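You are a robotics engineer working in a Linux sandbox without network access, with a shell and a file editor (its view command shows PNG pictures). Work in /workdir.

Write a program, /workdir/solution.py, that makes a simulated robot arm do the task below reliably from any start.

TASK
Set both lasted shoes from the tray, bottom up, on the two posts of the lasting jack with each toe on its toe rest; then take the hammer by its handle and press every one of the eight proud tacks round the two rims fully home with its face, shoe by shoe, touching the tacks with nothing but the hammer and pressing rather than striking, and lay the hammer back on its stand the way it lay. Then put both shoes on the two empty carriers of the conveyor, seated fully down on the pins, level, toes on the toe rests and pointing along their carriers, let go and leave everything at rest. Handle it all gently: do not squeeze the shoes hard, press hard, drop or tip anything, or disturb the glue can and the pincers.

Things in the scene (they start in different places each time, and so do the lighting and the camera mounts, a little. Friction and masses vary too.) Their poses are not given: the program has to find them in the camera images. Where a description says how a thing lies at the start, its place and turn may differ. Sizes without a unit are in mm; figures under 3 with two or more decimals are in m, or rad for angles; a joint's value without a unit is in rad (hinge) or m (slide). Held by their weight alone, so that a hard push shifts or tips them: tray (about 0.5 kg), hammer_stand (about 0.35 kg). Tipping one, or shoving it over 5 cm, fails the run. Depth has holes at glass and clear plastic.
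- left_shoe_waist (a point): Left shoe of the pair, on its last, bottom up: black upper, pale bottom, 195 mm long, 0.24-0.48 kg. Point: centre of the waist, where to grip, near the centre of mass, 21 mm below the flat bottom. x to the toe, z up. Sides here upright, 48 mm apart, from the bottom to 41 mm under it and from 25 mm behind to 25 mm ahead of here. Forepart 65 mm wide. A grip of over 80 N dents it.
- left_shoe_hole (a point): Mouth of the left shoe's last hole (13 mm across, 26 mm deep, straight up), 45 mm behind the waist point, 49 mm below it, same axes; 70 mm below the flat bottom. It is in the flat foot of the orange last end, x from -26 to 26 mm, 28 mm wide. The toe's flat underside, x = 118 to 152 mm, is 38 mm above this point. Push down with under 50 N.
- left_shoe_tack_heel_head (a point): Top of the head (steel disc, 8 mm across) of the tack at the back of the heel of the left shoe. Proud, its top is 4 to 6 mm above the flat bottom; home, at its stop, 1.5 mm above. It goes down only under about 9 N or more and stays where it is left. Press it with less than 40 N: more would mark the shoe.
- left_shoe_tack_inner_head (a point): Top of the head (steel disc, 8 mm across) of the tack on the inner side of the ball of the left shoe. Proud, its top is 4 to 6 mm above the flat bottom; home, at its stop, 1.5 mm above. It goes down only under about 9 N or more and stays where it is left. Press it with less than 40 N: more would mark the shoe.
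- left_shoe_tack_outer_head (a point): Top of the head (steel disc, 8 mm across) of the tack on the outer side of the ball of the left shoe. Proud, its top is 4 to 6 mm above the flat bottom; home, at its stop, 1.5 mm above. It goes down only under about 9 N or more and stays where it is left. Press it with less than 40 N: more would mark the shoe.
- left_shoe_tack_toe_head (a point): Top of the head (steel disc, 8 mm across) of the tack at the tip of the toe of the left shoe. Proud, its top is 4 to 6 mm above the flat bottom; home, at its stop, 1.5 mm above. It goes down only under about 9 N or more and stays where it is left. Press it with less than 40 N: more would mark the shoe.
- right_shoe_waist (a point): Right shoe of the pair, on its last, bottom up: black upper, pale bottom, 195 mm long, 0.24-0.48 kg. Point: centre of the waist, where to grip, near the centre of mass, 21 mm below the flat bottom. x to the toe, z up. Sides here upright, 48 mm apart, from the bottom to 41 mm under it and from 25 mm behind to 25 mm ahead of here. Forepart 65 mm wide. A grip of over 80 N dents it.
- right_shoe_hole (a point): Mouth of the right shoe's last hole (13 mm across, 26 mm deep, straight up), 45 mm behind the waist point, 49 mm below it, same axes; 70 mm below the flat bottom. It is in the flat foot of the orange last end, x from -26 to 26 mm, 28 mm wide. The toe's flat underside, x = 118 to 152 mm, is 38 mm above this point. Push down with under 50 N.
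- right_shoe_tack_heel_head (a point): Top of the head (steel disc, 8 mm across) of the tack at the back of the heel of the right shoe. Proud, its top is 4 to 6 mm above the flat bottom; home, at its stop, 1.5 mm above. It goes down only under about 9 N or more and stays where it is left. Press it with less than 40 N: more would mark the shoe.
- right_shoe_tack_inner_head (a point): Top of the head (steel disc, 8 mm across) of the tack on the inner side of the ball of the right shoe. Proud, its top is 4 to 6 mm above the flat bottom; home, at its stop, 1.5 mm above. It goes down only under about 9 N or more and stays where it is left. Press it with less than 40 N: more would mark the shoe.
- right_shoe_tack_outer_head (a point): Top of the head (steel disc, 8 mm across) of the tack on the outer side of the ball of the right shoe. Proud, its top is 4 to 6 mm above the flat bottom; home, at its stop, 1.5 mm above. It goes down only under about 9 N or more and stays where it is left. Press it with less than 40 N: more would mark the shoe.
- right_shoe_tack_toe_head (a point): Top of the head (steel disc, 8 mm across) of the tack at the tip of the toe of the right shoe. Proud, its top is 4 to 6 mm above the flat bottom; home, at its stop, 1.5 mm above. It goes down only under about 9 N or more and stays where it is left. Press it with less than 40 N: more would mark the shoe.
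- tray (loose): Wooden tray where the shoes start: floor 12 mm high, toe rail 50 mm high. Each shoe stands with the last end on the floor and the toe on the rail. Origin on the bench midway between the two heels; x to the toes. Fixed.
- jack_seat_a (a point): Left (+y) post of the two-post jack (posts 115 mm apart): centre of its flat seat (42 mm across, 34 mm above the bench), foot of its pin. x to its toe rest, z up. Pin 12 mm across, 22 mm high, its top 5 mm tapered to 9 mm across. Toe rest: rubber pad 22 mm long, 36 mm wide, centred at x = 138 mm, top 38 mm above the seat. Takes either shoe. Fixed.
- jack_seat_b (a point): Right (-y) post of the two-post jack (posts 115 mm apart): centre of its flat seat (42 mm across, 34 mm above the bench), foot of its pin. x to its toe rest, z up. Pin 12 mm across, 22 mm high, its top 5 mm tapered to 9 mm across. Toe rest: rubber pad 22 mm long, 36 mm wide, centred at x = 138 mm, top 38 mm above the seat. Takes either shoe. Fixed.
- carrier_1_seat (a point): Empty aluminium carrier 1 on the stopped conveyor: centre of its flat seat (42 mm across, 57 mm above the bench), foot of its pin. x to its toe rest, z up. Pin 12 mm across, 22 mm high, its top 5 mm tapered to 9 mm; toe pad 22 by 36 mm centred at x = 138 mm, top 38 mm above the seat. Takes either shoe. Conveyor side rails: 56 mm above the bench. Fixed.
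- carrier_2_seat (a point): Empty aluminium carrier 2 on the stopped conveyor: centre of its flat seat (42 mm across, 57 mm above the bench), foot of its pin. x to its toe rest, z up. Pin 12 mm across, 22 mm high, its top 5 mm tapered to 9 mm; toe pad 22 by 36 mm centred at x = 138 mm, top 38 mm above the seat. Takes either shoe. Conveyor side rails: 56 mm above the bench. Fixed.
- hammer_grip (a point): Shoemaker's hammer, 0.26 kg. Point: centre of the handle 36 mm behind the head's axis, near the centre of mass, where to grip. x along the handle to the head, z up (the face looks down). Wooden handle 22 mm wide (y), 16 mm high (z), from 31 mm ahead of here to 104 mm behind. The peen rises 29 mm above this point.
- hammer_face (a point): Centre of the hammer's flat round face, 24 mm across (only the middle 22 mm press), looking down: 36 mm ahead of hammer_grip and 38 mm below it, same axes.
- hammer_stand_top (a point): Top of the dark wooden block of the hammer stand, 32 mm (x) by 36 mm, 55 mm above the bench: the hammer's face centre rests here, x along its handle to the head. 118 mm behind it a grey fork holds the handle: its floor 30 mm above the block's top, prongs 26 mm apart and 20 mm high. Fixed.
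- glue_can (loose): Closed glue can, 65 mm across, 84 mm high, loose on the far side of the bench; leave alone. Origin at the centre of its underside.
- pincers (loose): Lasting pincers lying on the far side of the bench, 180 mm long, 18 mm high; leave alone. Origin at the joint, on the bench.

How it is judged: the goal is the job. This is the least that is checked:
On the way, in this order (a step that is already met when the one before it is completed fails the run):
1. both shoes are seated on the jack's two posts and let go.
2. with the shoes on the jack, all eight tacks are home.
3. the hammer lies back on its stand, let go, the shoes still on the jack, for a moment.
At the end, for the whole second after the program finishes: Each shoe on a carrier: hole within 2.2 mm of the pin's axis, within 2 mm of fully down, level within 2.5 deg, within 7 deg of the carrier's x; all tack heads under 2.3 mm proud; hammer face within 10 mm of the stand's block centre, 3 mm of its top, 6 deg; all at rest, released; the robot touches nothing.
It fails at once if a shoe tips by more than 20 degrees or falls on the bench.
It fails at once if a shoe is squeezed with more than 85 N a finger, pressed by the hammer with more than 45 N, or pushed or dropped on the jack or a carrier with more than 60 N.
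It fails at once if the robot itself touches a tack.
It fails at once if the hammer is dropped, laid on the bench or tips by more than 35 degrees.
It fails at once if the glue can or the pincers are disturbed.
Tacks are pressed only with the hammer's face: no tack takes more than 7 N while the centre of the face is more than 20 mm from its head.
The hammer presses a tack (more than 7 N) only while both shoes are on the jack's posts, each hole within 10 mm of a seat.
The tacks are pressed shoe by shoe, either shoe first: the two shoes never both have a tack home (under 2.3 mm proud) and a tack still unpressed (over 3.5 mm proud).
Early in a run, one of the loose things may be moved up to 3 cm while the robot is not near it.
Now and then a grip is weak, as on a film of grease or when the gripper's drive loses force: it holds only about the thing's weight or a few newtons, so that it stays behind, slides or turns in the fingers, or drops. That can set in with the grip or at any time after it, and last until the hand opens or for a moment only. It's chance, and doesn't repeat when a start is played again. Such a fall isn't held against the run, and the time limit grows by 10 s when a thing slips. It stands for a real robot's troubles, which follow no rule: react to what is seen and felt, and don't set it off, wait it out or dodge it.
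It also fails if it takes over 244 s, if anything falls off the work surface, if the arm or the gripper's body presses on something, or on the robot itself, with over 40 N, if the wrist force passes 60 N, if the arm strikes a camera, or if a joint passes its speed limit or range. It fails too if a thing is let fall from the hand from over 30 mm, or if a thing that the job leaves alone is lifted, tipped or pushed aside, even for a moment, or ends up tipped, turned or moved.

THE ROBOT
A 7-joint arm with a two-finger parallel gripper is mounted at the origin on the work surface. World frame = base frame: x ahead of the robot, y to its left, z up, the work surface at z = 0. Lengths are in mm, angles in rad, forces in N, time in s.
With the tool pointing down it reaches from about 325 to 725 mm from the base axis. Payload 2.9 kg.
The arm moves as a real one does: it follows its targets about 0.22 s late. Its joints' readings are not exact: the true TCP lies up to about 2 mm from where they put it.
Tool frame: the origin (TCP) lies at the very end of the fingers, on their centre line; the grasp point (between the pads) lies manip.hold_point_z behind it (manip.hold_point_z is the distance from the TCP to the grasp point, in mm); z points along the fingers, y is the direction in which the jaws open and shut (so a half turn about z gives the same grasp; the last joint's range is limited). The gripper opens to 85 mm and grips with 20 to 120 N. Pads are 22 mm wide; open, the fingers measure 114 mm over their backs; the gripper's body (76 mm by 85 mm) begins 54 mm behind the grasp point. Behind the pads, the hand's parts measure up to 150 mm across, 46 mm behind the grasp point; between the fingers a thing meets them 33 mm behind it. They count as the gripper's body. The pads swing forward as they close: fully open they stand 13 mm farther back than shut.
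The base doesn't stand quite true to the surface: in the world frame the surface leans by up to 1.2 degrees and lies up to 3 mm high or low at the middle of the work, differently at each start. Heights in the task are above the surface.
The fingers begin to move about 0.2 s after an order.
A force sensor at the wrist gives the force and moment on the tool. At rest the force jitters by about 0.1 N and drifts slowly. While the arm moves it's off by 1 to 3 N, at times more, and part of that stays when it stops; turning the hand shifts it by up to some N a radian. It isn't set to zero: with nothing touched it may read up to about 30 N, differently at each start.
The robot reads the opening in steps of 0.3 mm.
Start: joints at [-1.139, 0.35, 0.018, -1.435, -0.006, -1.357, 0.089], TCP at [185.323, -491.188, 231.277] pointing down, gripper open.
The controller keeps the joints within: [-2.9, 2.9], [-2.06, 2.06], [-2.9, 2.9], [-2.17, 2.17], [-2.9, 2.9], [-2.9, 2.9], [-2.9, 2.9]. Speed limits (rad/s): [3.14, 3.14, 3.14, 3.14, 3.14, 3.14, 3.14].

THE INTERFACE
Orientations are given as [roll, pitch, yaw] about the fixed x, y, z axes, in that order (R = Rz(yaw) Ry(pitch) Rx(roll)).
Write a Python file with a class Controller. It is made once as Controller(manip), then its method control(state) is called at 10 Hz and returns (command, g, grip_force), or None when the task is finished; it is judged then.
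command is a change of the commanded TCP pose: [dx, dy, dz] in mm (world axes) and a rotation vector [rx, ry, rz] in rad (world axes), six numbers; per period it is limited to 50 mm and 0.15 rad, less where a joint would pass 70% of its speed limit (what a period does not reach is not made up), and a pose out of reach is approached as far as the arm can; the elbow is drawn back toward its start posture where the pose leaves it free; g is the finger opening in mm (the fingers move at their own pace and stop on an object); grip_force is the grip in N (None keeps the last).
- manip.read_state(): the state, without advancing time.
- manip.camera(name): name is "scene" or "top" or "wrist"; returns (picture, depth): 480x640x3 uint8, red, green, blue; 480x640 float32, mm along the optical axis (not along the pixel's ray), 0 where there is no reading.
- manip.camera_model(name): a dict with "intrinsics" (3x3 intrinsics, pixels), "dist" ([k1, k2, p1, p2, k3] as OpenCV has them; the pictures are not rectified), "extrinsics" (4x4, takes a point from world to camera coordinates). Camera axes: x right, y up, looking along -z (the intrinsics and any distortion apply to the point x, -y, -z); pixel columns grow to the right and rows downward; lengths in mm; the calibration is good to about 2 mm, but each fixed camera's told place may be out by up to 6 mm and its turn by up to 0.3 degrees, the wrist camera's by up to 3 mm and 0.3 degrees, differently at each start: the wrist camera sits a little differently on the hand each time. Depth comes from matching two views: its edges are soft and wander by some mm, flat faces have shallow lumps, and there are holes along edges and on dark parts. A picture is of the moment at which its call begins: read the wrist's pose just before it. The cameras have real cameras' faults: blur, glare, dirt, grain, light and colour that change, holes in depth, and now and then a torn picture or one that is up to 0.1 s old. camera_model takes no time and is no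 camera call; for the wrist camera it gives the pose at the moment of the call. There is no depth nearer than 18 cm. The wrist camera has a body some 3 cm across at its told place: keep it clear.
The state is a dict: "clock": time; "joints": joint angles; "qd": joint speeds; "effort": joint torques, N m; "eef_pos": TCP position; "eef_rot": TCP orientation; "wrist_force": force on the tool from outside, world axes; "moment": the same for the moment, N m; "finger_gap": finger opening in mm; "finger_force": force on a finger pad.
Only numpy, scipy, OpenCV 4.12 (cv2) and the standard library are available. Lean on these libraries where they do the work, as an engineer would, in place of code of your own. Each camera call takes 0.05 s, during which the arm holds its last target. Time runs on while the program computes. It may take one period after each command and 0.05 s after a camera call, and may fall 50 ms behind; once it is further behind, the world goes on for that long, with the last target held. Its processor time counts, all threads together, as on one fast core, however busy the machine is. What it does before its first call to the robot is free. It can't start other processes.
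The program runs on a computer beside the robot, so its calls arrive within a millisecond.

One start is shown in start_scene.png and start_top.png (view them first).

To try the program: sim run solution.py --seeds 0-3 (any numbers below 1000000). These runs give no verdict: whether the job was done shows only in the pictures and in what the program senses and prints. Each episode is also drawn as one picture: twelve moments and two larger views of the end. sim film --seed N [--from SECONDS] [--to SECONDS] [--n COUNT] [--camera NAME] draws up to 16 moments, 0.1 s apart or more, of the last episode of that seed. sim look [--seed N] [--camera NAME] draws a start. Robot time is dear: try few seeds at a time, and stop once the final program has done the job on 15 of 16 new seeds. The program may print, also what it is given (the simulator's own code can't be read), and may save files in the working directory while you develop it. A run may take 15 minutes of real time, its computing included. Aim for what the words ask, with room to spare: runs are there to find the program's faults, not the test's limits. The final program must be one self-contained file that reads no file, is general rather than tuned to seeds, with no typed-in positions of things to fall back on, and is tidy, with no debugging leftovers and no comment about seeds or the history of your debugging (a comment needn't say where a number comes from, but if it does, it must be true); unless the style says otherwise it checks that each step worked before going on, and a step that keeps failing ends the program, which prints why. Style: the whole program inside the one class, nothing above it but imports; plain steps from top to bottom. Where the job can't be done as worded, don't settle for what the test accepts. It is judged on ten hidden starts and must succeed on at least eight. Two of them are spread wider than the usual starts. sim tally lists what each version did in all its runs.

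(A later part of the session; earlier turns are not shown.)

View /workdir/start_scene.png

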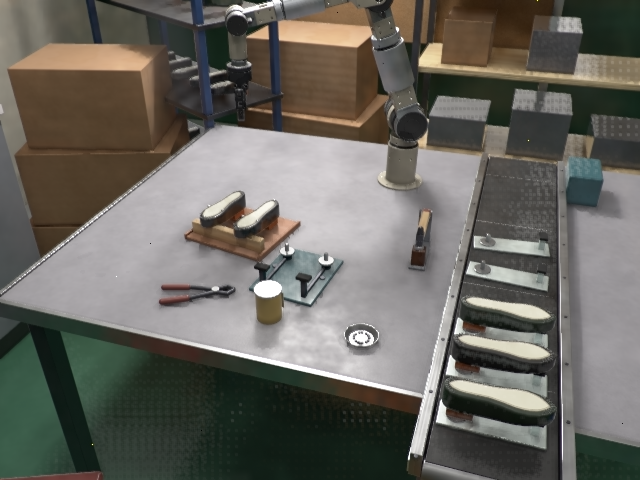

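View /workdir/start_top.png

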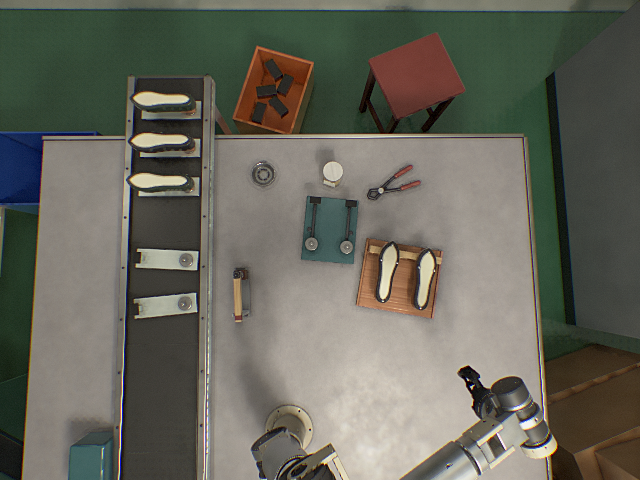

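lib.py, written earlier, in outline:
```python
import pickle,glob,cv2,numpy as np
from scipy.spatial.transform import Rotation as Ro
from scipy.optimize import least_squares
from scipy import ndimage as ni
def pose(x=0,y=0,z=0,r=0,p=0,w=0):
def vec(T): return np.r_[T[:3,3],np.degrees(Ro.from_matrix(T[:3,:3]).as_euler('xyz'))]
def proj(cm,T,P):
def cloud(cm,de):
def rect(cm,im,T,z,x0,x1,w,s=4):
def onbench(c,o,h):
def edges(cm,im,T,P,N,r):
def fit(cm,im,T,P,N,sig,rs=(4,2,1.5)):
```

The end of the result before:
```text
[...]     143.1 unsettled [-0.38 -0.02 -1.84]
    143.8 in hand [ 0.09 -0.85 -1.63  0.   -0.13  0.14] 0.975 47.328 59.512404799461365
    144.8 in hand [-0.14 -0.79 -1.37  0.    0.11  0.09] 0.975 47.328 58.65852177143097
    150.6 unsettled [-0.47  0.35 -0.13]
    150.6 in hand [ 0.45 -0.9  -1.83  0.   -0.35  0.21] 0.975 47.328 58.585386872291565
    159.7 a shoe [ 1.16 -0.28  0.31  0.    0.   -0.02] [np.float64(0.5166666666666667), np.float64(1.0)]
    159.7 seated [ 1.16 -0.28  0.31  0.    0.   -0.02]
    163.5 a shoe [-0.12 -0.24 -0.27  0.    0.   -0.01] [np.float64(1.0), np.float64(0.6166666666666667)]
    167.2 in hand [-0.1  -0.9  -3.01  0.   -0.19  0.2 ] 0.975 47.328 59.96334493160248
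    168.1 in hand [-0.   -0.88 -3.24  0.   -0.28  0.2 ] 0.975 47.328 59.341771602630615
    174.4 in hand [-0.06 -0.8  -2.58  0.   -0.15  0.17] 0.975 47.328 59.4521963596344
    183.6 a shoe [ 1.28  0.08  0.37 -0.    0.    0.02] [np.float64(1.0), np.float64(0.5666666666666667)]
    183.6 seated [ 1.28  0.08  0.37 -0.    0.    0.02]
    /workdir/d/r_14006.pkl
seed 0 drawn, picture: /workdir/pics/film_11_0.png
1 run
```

View /workdir/pics/film_11_0.png

```bash
cd /workdir; cat > v7.py <<'E'
from lib import *
import sys
L=pickle.load(open(sys.argv[1],'rb'));t0,t1=map(float,sys.argv[2:4])
for n in L['notes']:
    if t0<n[0]<t1 and n[1] in('ins','tack'):print('%.1f'%n[0],*[np.round(a,2) for a in n[2:]])
E
python3 v7.py d/r_14006.pkl 17 27; python3 v7.py d/r_14006.pkl 55 86
python3 -c "
from lib import *
L=pickle.load(open('d/r_14006.pkl','rb'));print([round(p[0]) for p in L['pic']]);P=[L['pic'][i][2][...,::-1] for i in (3,5,6,12,13,14,15,22,23)]
cv2.imwrite('o.png',np.vstack([np.hstack(P[i:i+3]) for i in (0,3,6)]))"
```

View /workdir/o.png

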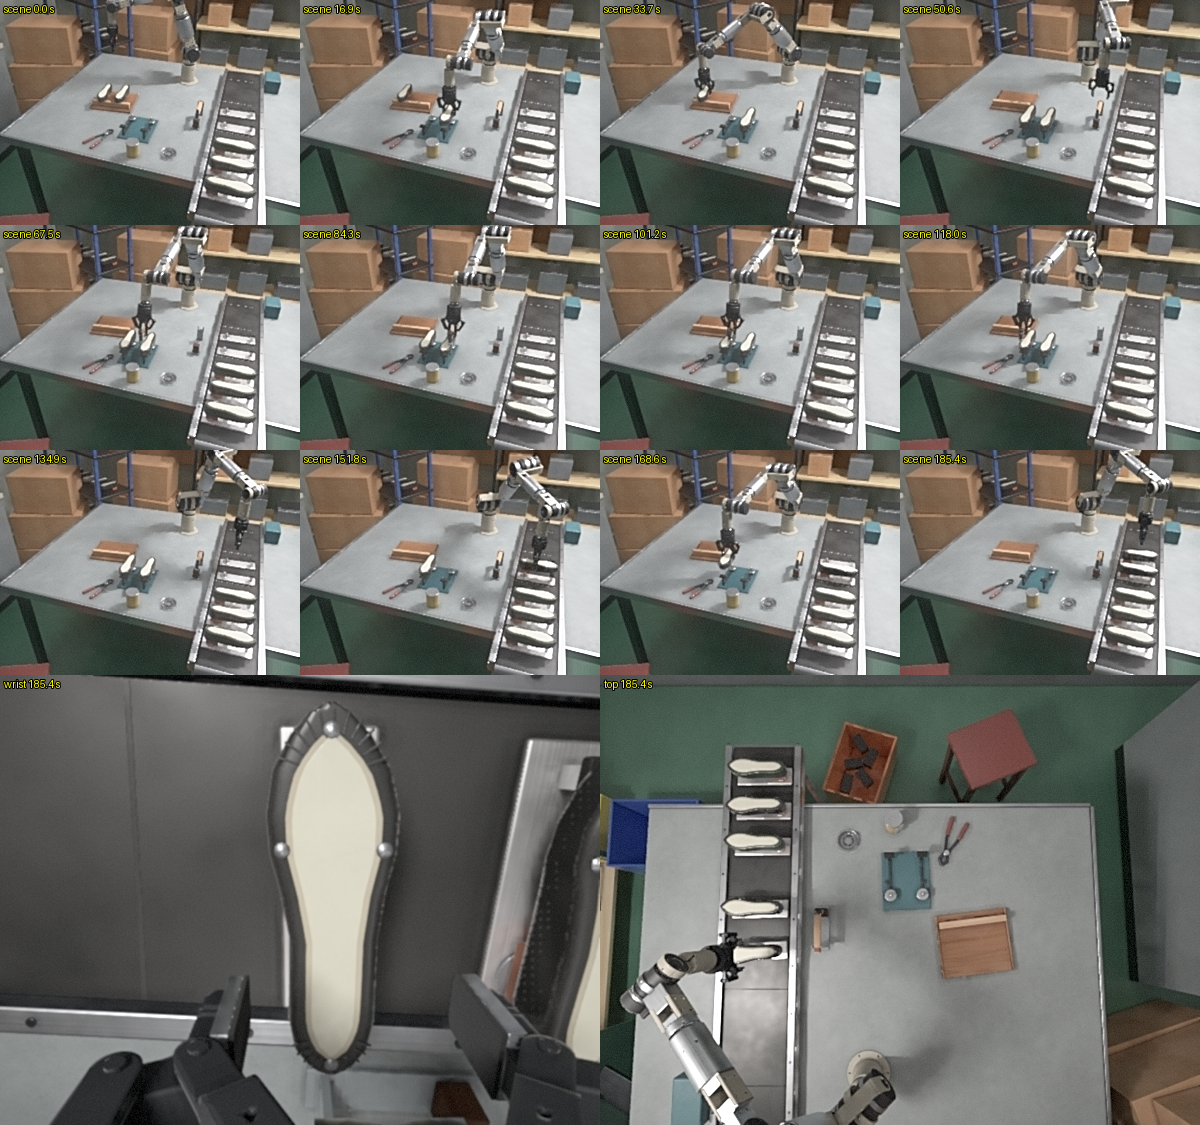

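```text
19.6 [-0.29  0.02 26.82] [0.17 0.1  0.18]
19.8 [-0.31  0.03 26.82] [0.11 0.03 0.07]
19.9 [-0.09  0.01 27.1 ] [-0.04 -0.01 -0.  ]
19.9 [ 0.14 -0.07 27.3 ] [0.05 0.05 0.3 ]
20.1 [ 0.48 -0.12 27.26] [ 0.06  0.11 -0.04]
20.1 [ 0.8  -0.11 27.24] [0.43 0.   0.42]
20.2 [ 1.07 -0.15 27.19] [0.17 0.29 0.24]
20.4 [ 1.38 -0.2  27.17] [0.21 0.23 0.24]
20.4 [ 1.64 -0.22 27.14] [0.26 0.21 0.3 ]
20.6 [ 1.92 -0.26 27.11] [0.25 0.07 0.11]
20.6 [ 2.17 -0.29 27.09] [0.46 0.2  0.24]
20.8 [ 2.44 -0.33 27.07] [0.38 0.15 0.25]
20.9 [ 2.69 -0.38 27.01] [0.26 0.05 0.56]
20.9 [ 2.68 -0.43 26.18] [0.11 0.22 0.27]
21.1 [ 2.43 -0.45 25.05] [0.06 0.13 0.5 ]
21.1 [ 1.64 -0.4  23.67] [0.44 0.41 0.31]
21.2 [ 1.3  -0.14 22.76] [0.49 0.2  0.44]
21.4 [ 1.12 -0.13 22.09] [0.15 0.18 0.51]
21.4 [ 1.   -0.17 21.54] [0.39 0.27 0.48]
21.6 [ 0.92 -0.22 21.07] [-0.2   0.68  0.37]
21.6 [ 0.89 -0.26 20.62] [0.32 0.74 0.32]
21.8 [ 0.88 -0.33 20.23] [0.25 0.89 0.15]
21.9 [ 0.85 -0.37 19.82] [0.63 0.37 0.59]
21.9 [ 0.84 -0.08 19.34] [0.24 0.37 0.39]
22.1 [ 0.87 -0.16 18.98] [0.19 0.26 0.6 ]
22.1 [ 0.87 -0.28 18.6 ] [0.14 0.35 0.26]
22.2 [ 0.88 -0.42 18.2 ] [0.07 0.06 0.38]
22.4 [ 0.88 -0.59 17.79] [0.32 0.64 0.33]
22.4 [ 0.93 -0.68 17.42] [0.55 0.27 0.6 ]
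22.6 [ 1.03 -0.67 17.02] [ 0.44 -0.09  0.11]
22.6 [ 1.17 -0.63 16.54] [ 0.46 -0.23  0.52]
22.8 [ 1.14 -0.69 16.22] [ 0.85 -0.15  0.34]
22.9 [ 1.11 -0.71 15.85] [ 1.19 -0.09  0.38]
22.9 [ 1.12 -0.67 15.47] [ 1.05 -0.48  0.63]
23.1 [ 1.11 -0.69 14.85] [ 1.03 -0.98  1.12]
23.1 [ 1.08 -0.74 14.03] [ 1.58 -0.76  0.67]
23.2 [ 1.04 -0.74 13.08] [ 1.64 -0.85  0.82]
23.4 [ 1.04 -0.8  12.11] [ 2.   -0.69  0.75]
23.4 [ 1.03 -0.82 11.12] [ 1.77 -0.89  0.88]
23.6 [ 1.01 -0.83 10.13] [ 2.35 -0.81  0.98]
23.6 [ 1.03 -0.84  9.13] [ 2.05 -1.41  0.71]
23.8 [ 1.   -0.86  8.12] [ 1.98 -0.92  0.87]
23.9 [ 1.   -0.88  7.12] [ 2.65 -0.88  0.88]
23.9 [ 0.99 -0.88  6.1 ] [ 3.   -1.09  0.71]
24.1 [ 1.   -0.89  5.1 ] [ 2.6  -0.79  0.49]
24.1 [ 1.  -0.9  4.1] [ 2.78 -1.01  1.04]
24.2 [ 1.   -0.91  3.31] [ 3.1  -0.97  1.01]
24.4 [ 1.   -0.92  2.73] [ 2.88 -1.13  0.95]
24.4 [ 1.01 -0.89  2.24] [ 2.62 -1.36  0.91]
24.6 [ 1.01 -0.9   1.79] [ 2.73 -1.16  0.81]
24.6 [ 1.03 -0.86  1.37] [ 2.12 -0.92  1.1 ]
24.8 [ 1.07 -0.84  0.96] [ 1.96 -1.03  0.89]
24.9 [ 1.07 -0.84  0.56] [ 2.08 -0.99  0.8 ]
24.9 [ 1.09 -0.82  0.14] [ 2.37 -0.98  1.09]
25.1 [ 1.15 -0.83  0.06] [ 1.82 -1.    2.89]
25.1 [ 1.22 -0.81 -0.02] [ 1.09 -0.88  4.79]
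25.2 [ 1.24 -0.81 -0.04] [ 0.9  -0.97  7.07]
59.6 [ 0.35 -0.08  8.71] [-0.22 -0.32  0.33] 7.0
59.7 [ 0.4  -0.07  8.81] [ 0.05 -0.11 -0.05] 6.7
59.8 [ 0.28 -0.07  8.7 ] [-0.34 -0.22 -0.07] 6.4
59.9 [ 0.41 -0.07  8.57] [ 0.15 -0.37  0.  ] 6.1
60.0 [ 0.38 -0.09  8.32] [-0.   -0.21 -0.08] 5.8
60.1 [ 0.38 -0.07  8.14] [ 0.   -0.44  0.01] 5.5
60.2 [ 0.4  -0.07  7.94] [0.2  0.1  0.06] 5.2
60.3 [ 0.42 -0.09  7.73] [-0.04  0.04  0.22] 4.9
60.4 [ 0.41 -0.09  7.53] [-0.24 -0.15 -0.08] 4.6
60.5 [ 0.45 -0.06  7.35] [-0.08  0.07 -0.11] 4.3
60.6 [ 0.48 -0.09  7.18] [-0.11 -0.2  -0.1 ] 4.0
60.7 [ 0.49 -0.1   6.99] [ 0.06 -0.35 -0.06] 3.7
60.8 [ 0.5  -0.08  6.8 ] [-0.05 -0.45 -0.14] 3.4
60.9 [ 0.51 -0.11  6.61] [ 0.14 -0.19  0.02] 3.1
61.0 [ 0.54 -0.1   6.44] [ 0.03 -0.51 -0.05] 2.8
61.1 [ 0.59 -0.11  6.3 ] [ 0.23 -0.31  0.19] 2.5
61.2 [ 0.61 -0.1   6.12] [-0.03 -0.24 -0.1 ] 2.2
61.3 [ 0.63 -0.11  5.94] [ 0.05 -0.57 -0.03] 1.9
61.4 [ 0.59 -0.13  5.31] [-0.44 -0.26  0.37] 1.6
61.5 [ 0.47 -0.1   4.5 ] [-0.08 -0.75  0.17] 1.3
61.6 [ 0.4  -0.13  3.86] [-0.02 -0.36 -0.04] 1.0
61.7 [ 0.39 -0.12  3.39] [-0.15 -0.24 -0.41] 0.7
61.8 [ 0.36 -0.12  2.97] [-0.49 -0.2  -0.24] 0.4
61.9 [ 0.34 -0.15  2.62] [-0.13  0.   -0.01] 0.1
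62.0 [ 0.34 -0.14  2.31] [ 0.02  0.04 -0.09] -0.2
62.1 [ 0.34 -0.14  2.  ] [-0.11 -0.14 -0.02] -0.5
62.2 [ 0.34 -0.16  1.7 ] [-0.15 -0.05  0.01] -0.8
62.3 [ 0.34 -0.15  1.38] [ 0.06 -0.17  0.04] -1.1
62.4 [ 0.34 -0.14  1.08] [-0.24 -0.02  0.18] -1.4
62.5 [ 0.34 -0.16  0.8 ] [-0.02 -0.16  0.23] -1.7
62.6 [ 0.34 -0.15  0.5 ] [-0.33  0.17 -0.14] -2.0
62.7 [ 0.35 -0.19  0.2 ] [-0.19 -0.17  0.08] -2.3
62.8 [ 0.34 -0.18 -0.1 ] [-0.01 -0.32  0.17] -2.6
62.9 [ 0.34 -0.17 -0.4 ] [-0.28 -0.32 -0.07] -2.9
63.0 [ 0.35 -0.19 -0.69] [-0.46  0.08  0.13] -3.2
63.1 [ 0.33 -0.19 -1.  ] [-0.37  0.05  0.23] -3.5
63.2 [ 0.35 -0.18 -1.29] [-0.36 -0.27  0.18] -3.8
63.3 [ 0.34 -0.18 -1.61] [ 0.06 -0.12 -0.04] -4.1
63.4 [ 0.34 -0.18 -1.89] [-0.11 -0.07  0.17] -4.4
63.5 [ 0.33 -0.2  -2.2 ] [-0.24 -0.14  0.25] -4.7
63.6 [ 0.49 -0.21 -2.33] [-0.39 -0.35  1.22] -5.0
63.7 [ 0.66 -0.29 -2.39] [-0.24 -0.3   2.16] -5.3
63.8 [ 0.84 -0.35 -2.45] [-0.58 -0.14  3.25] -5.6
63.9 [ 1.01 -0.41 -2.52] [-0.88  0.    4.77] -5.9
64.0 [ 1.17 -0.47 -2.6 ] [-1.48 -0.27  6.82] -6.2
64.1 [ 1.32 -0.55 -2.67] [-1.8   0.25  8.5 ] -6.5
64.2 [ 1.46 -0.56 -2.8 ] [-1.99 -0.19  9.08] -6.8
64.3 [ 1.48 -0.55 -3.06] [-2.07 -0.21  9.19] -7.1
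64.4 [ 1.47 -0.55 -3.36] [-1.98 -0.09  9.27] -7.4
64.5 [ 1.47 -0.56 -3.67] [-2.13 -0.16  9.35] -7.7
64.6 [ 1.48 -0.55 -3.96] [-1.98 -0.07  9.63] -8.0
64.7 [ 1.48 -0.56 -4.25] [-1.64 -0.26  9.35] -8.3
64.8 [ 1.47 -0.56 -4.57] [-1.81 -0.29  9.39] -8.6
64.9 [ 1.45 -0.56 -4.88] [-1.74 -0.05  9.29] -8.9
65.0 [ 1.47 -0.56 -5.17] [-1.69 -0.15  9.39] -9.2
69.0 [-0.82  0.15  5.17] [0.06 0.1  0.14] 7.0
69.2 [-0.86  0.14  5.09] [ 0.15  0.01 -0.1 ] 6.7
69.2 [-1.18  0.18  4.84] [-0.28  0.11 -0.27] 6.4
69.3 [-1.3   0.19  4.69] [-0.25  0.13 -0.17] 6.1
69.5 [-1.49  0.25  4.44] [ 0.22  0.02 -0.  ] 5.8
69.5 [-1.66  0.24  4.23] [ 0.07  0.13 -0.06] 5.5
69.7 [-1.86  0.24  3.99] [ 0.11  0.09 -0.11] 5.2
69.8 [-2.07  0.26  3.77] [ 0.12 -0.1  -0.36] 4.9
69.8 [-1.83  0.25  3.65] [ 0.13  0.02 -0.33] 4.6
70.0 [-1.53  0.22  3.94] [0.25 0.35 0.11] 4.3
70.0 [-1.32  0.16  4.04] [0.25 0.23 0.07] 4.0
70.2 [-1.23  0.16  3.87] [ 0.06  0.15 -0.32] 3.7
70.2 [-1.15  0.17  3.73] [ 0.08 -0.11  0.07] 3.4
70.3 [-1.08  0.11  3.61] [-0.11  0.12 -0.24] 3.1
70.5 [-1.02  0.13  3.48] [0.09 0.24 0.15] 2.8
70.5 [-1.    0.09  3.33] [ 0.32  0.17 -0.01] 2.5
70.7 [-0.96  0.09  3.18] [-0.04  0.14  0.12] 2.2
70.8 [-0.93  0.1   3.03] [0.18 0.   0.03] 1.9
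70.8 [-0.91  0.09  2.9 ] [ 0.07 -0.01 -0.16] 1.6
71.0 [-0.85  0.09  2.76] [ 0.03 -0.1   0.06] 1.3
71.0 [-0.84  0.08  2.61] [ 0.02 -0.09 -0.1 ] 1.0
71.2 [-0.81  0.08  2.49] [ 0.4   0.19 -0.03] 0.7
71.2 [-0.79  0.06  2.33] [0.12 0.2  0.05] 0.4
71.3 [-0.76  0.07  2.2 ] [0.06 0.16 0.26] 0.1
71.5 [-0.75  0.05  2.06] [0.24 0.3  0.17] -0.2
71.5 [-0.71  0.02  1.55] [ 0.18  0.16 -0.04] -0.5
71.7 [-0.94  0.07  0.42] [ 0.12  0.15 -0.23] -0.8
71.8 [-0.99  0.06 -0.35] [ 0.16  0.16 -0.03] -1.1
71.8 [-1.02  0.06 -0.92] [ 0.24  0.08 -0.17] -1.4
72.0 [-1.05  0.06 -1.37] [ 0.28 -0.18 -0.06] -1.7
72.0 [-1.06  0.04 -1.76] [-0.02 -0.15  0.39] -2.0
72.2 [-0.97  0.04 -1.97] [ 0.27 -0.02  0.58] -2.3
72.2 [-0.83 -0.03 -2.02] [-0.07  0.13  1.57] -2.6
72.3 [-0.71 -0.09 -2.11] [-0.22 -0.1   2.3 ] -2.9
72.5 [-0.58 -0.19 -2.18] [-0.27  0.07  3.67] -3.2
72.5 [-0.51 -0.39 -2.29] [-0.34 -0.16  4.75] -3.5
72.7 [-0.45 -0.62 -2.46] [-1.02 -0.08  6.13] -3.8
72.8 [-0.35 -0.94 -2.61] [-0.74 -0.81  6.94] -4.1
72.8 [-0.32 -1.29 -2.79] [-0.84 -0.51  8.26] -4.4
73.0 [-0.3  -2.03 -3.01] [-0.94 -0.18  8.14] -4.7
73.0 [-0.25 -2.16 -3.09] [-1.18 -0.43  8.73] -5.0
73.2 [-0.26 -2.16 -3.32] [-1.11 -0.23  8.8 ] -5.3
73.2 [-0.25 -2.16 -3.61] [-1.14 -0.36  9.05] -5.6
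73.3 [-0.26 -2.14 -3.91] [-1.12 -0.61  8.96] -5.9
73.5 [-0.26 -2.19 -4.21] [-1.17 -0.56  9.23] -6.2
73.5 [-0.25 -2.17 -4.5 ] [-1.11 -0.57  8.88] -6.5
73.7 [-0.25 -2.14 -4.8 ] [-1.07 -0.3   9.08] -6.8
73.8 [-0.25 -2.13 -5.1 ] [-1.16 -0.03  9.09] -7.1
76.5 [0.39 0.63 7.05] [-0.25  0.02 -0.33] 7.0
76.6 [0.42 0.67 7.05] [-0.09 -0.15 -0.25] 6.7
76.7 [0.54 0.71 7.09] [-0.16 -0.07 -0.01] 6.4
76.8 [0.7  0.75 7.14] [ 0.06 -0.03 -0.35] 6.1
76.9 [0.9  0.73 7.2 ] [-0.26 -0.01 -0.29] 5.8
77.0 [0.95 0.29 6.81] [ 0.02 -0.05 -0.36] 5.5
77.1 [ 1.1  -0.08  6.67] [-0.16  0.   -0.13] 5.2
77.2 [ 1.26 -0.26  6.59] [-0.    0.16 -0.23] 4.9
77.3 [ 1.44 -0.39  6.59] [-0.03  0.12 -0.02] 4.6
77.4 [ 1.61 -0.6   6.54] [ 0.26 -0.2   0.11] 4.3
77.5 [ 1.68 -0.76  6.41] [ 0.4  -0.2   0.08] 4.0
77.6 [ 1.13 -0.14  5.45] [-0.3   0.01 -0.23] 3.7
77.7 [ 0.88 -0.18  4.92] [-0.15 -0.19 -0.14] 3.4
77.8 [ 0.59 -0.01  3.97] [-0.23 -0.01 -0.45] 3.1
77.9 [ 0.51 -0.    3.54] [ 0.17 -0.5   0.08] 2.8
78.0 [ 0.45 -0.02  3.21] [ 0.03 -0.08 -0.03] 2.5
78.1 [ 0.39 -0.19  2.9 ] [-0.02 -0.16 -0.08] 2.2
78.2 [ 0.37 -0.25  2.61] [-0.08 -0.2  -0.26] 1.9
78.3 [ 0.35 -0.23  2.32] [-0.01 -0.18 -0.07] 1.6
78.4 [ 0.34 -0.23  1.99] [ 0.15  0.04 -0.12] 1.3
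78.5 [ 0.34 -0.2   1.7 ] [-0.08 -0.02 -0.23] 1.0
78.6 [ 0.33 -0.18  1.39] [-0.01  0.08 -0.26] 0.7
78.7 [ 0.34 -0.16  1.1 ] [ 0.15 -0.07 -0.23] 0.4
78.8 [ 0.35 -0.16  0.8 ] [ 0.29  0.03 -0.34] 0.1
78.9 [ 0.34 -0.15  0.49] [ 0.01  0.13 -0.17] -0.2
79.0 [ 0.34 -0.13  0.18] [-0.17 -0.21 -0.05] -0.5
79.1 [ 0.36 -0.07 -0.13] [ 0.03 -0.04  0.1 ] -0.8
79.2 [ 0.35 -0.11 -0.42] [-0.16 -0.05 -0.08] -1.1
79.3 [ 0.36 -0.05 -0.74] [ 0.3   0.01 -0.18] -1.4
79.4 [ 0.52 -0.09 -0.74] [-0.05 -0.17  0.76] -1.7
79.5 [ 0.65 -0.11 -0.8 ] [-0.2  -0.04  1.66] -2.0
79.6 [ 0.81 -0.18 -0.85] [-0.24  0.1   2.5 ] -2.3
79.7 [ 0.91 -0.22 -0.92] [-0.69 -0.04  3.73] -2.6
79.8 [ 1.04 -0.3  -0.96] [-0.78 -0.2   5.18] -2.9
79.9 [ 1.16 -0.33 -1.05] [-0.87  0.21  6.74] -3.2
80.0 [ 1.26 -0.36 -1.13] [-1.49 -0.07  8.19] -3.5
80.1 [ 1.43 -0.4  -1.15] [-1.41 -0.21  9.19] -3.8
80.2 [ 1.46 -0.36 -1.38] [-1.61 -0.3   8.8 ] -4.1
80.3 [ 1.47 -0.38 -1.66] [-1.61 -0.16  8.96] -4.4
80.4 [ 1.48 -0.37 -1.96] [-1.24 -0.32  8.74] -4.7
80.5 [ 1.47 -0.4  -2.25] [-1.47 -0.53  8.83] -5.0
80.6 [ 1.46 -0.39 -2.6 ] [-1.34 -0.49  8.66] -5.3
80.7 [ 1.47 -0.36 -2.88] [-1.46 -0.61  8.69] -5.6
80.8 [ 1.47 -0.38 -3.18] [-1.25 -0.3   8.99] -5.9
80.9 [ 1.47 -0.34 -3.49] [-1.74 -0.52  8.86] -6.2
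81.0 [ 1.48 -0.34 -3.78] [-1.48 -0.49  8.98] -6.5
81.1 [ 1.47 -0.39 -4.08] [-1.51 -0.58  8.79] -6.8
81.2 [ 1.47 -0.36 -4.39] [-1.52 -0.69  8.87] -7.1
81.3 [ 1.45 -0.39 -4.71] [-1.73 -0.36  8.84] -7.4
81.4 [ 1.47 -0.34 -5.02] [-1.33 -0.5   9.02] -7.7
83.8 [ 0.24 -0.12  7.06] [-0.08 -0.02 -0.06] 7.0
83.8 [ 0.23 -0.11  7.08] [ 0.05  0.26 -0.16] 6.7
84.0 [ 0.2  -0.1   7.08] [-0.12  0.11 -0.23] 6.4
84.0 [ 0.44 -0.11  7.15] [ 0.22  0.24 -0.06] 6.1
84.2 [ 0.5  -0.16  7.13] [ 0.21  0.07 -0.2 ] 5.8
84.2 [ 0.2  -0.09  6.74] [-0.01  0.12 -0.23] 5.5
84.3 [ 0.3  -0.11  6.72] [-0.14  0.05 -0.3 ] 5.2
84.5 [ 0.34 -0.12  6.63] [ 0.22  0.06 -0.22] 4.9
84.5 [ 0.4  -0.12  6.57] [ 0.18  0.39 -0.28] 4.6
84.7 [ 0.45 -0.13  6.51] [-0.03  0.11 -0.26] 4.3
84.8 [ 0.49 -0.12  6.44] [ 0.01 -0.07 -0.08] 4.0
84.8 [ 0.51 -0.13  6.34] [-0.18  0.25  0.02] 3.7
85.0 [ 0.56 -0.14  6.26] [-0.   -0.01 -0.26] 3.4
85.0 [ 0.62 -0.14  6.07] [ 0.19 -0.27 -0.08] 3.1
85.2 [ 0.42 -0.15  4.91] [ 0.06  0.08 -0.2 ] 2.8
85.2 [ 0.33 -0.12  3.96] [ 0.09 -0.12 -0.41] 2.5
85.3 [ 0.27 -0.14  3.26] [-0.27  0.18  0.05] 2.2
85.5 [ 0.25 -0.14  2.77] [ 0.42 -0.09 -0.34] 1.9
85.5 [ 0.23 -0.15  2.33] [-0.18 -0.23 -0.27] 1.6
85.7 [ 0.23 -0.17  2.  ] [-0.09 -0.35 -0.29] 1.3
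85.8 [ 0.22 -0.15  1.66] [ 0.08 -0.05 -0.14] 1.0
85.8 [ 0.22 -0.16  1.35] [ 0.1 -0.2 -0.4] 0.7
86.0 [ 0.23 -0.15  1.06] [ 0.   -0.14 -0.46] 0.4
[4, 7, 9, 12, 13, 17, 28, 31, 34, 35, 39, 48, 51, 54, 55, 66, 74, 82, 89, 98, 106, 113, 121, 132, 135, 137, 140, 144, 145, 151, 160, 164, 167, 168, 174, 184]
```

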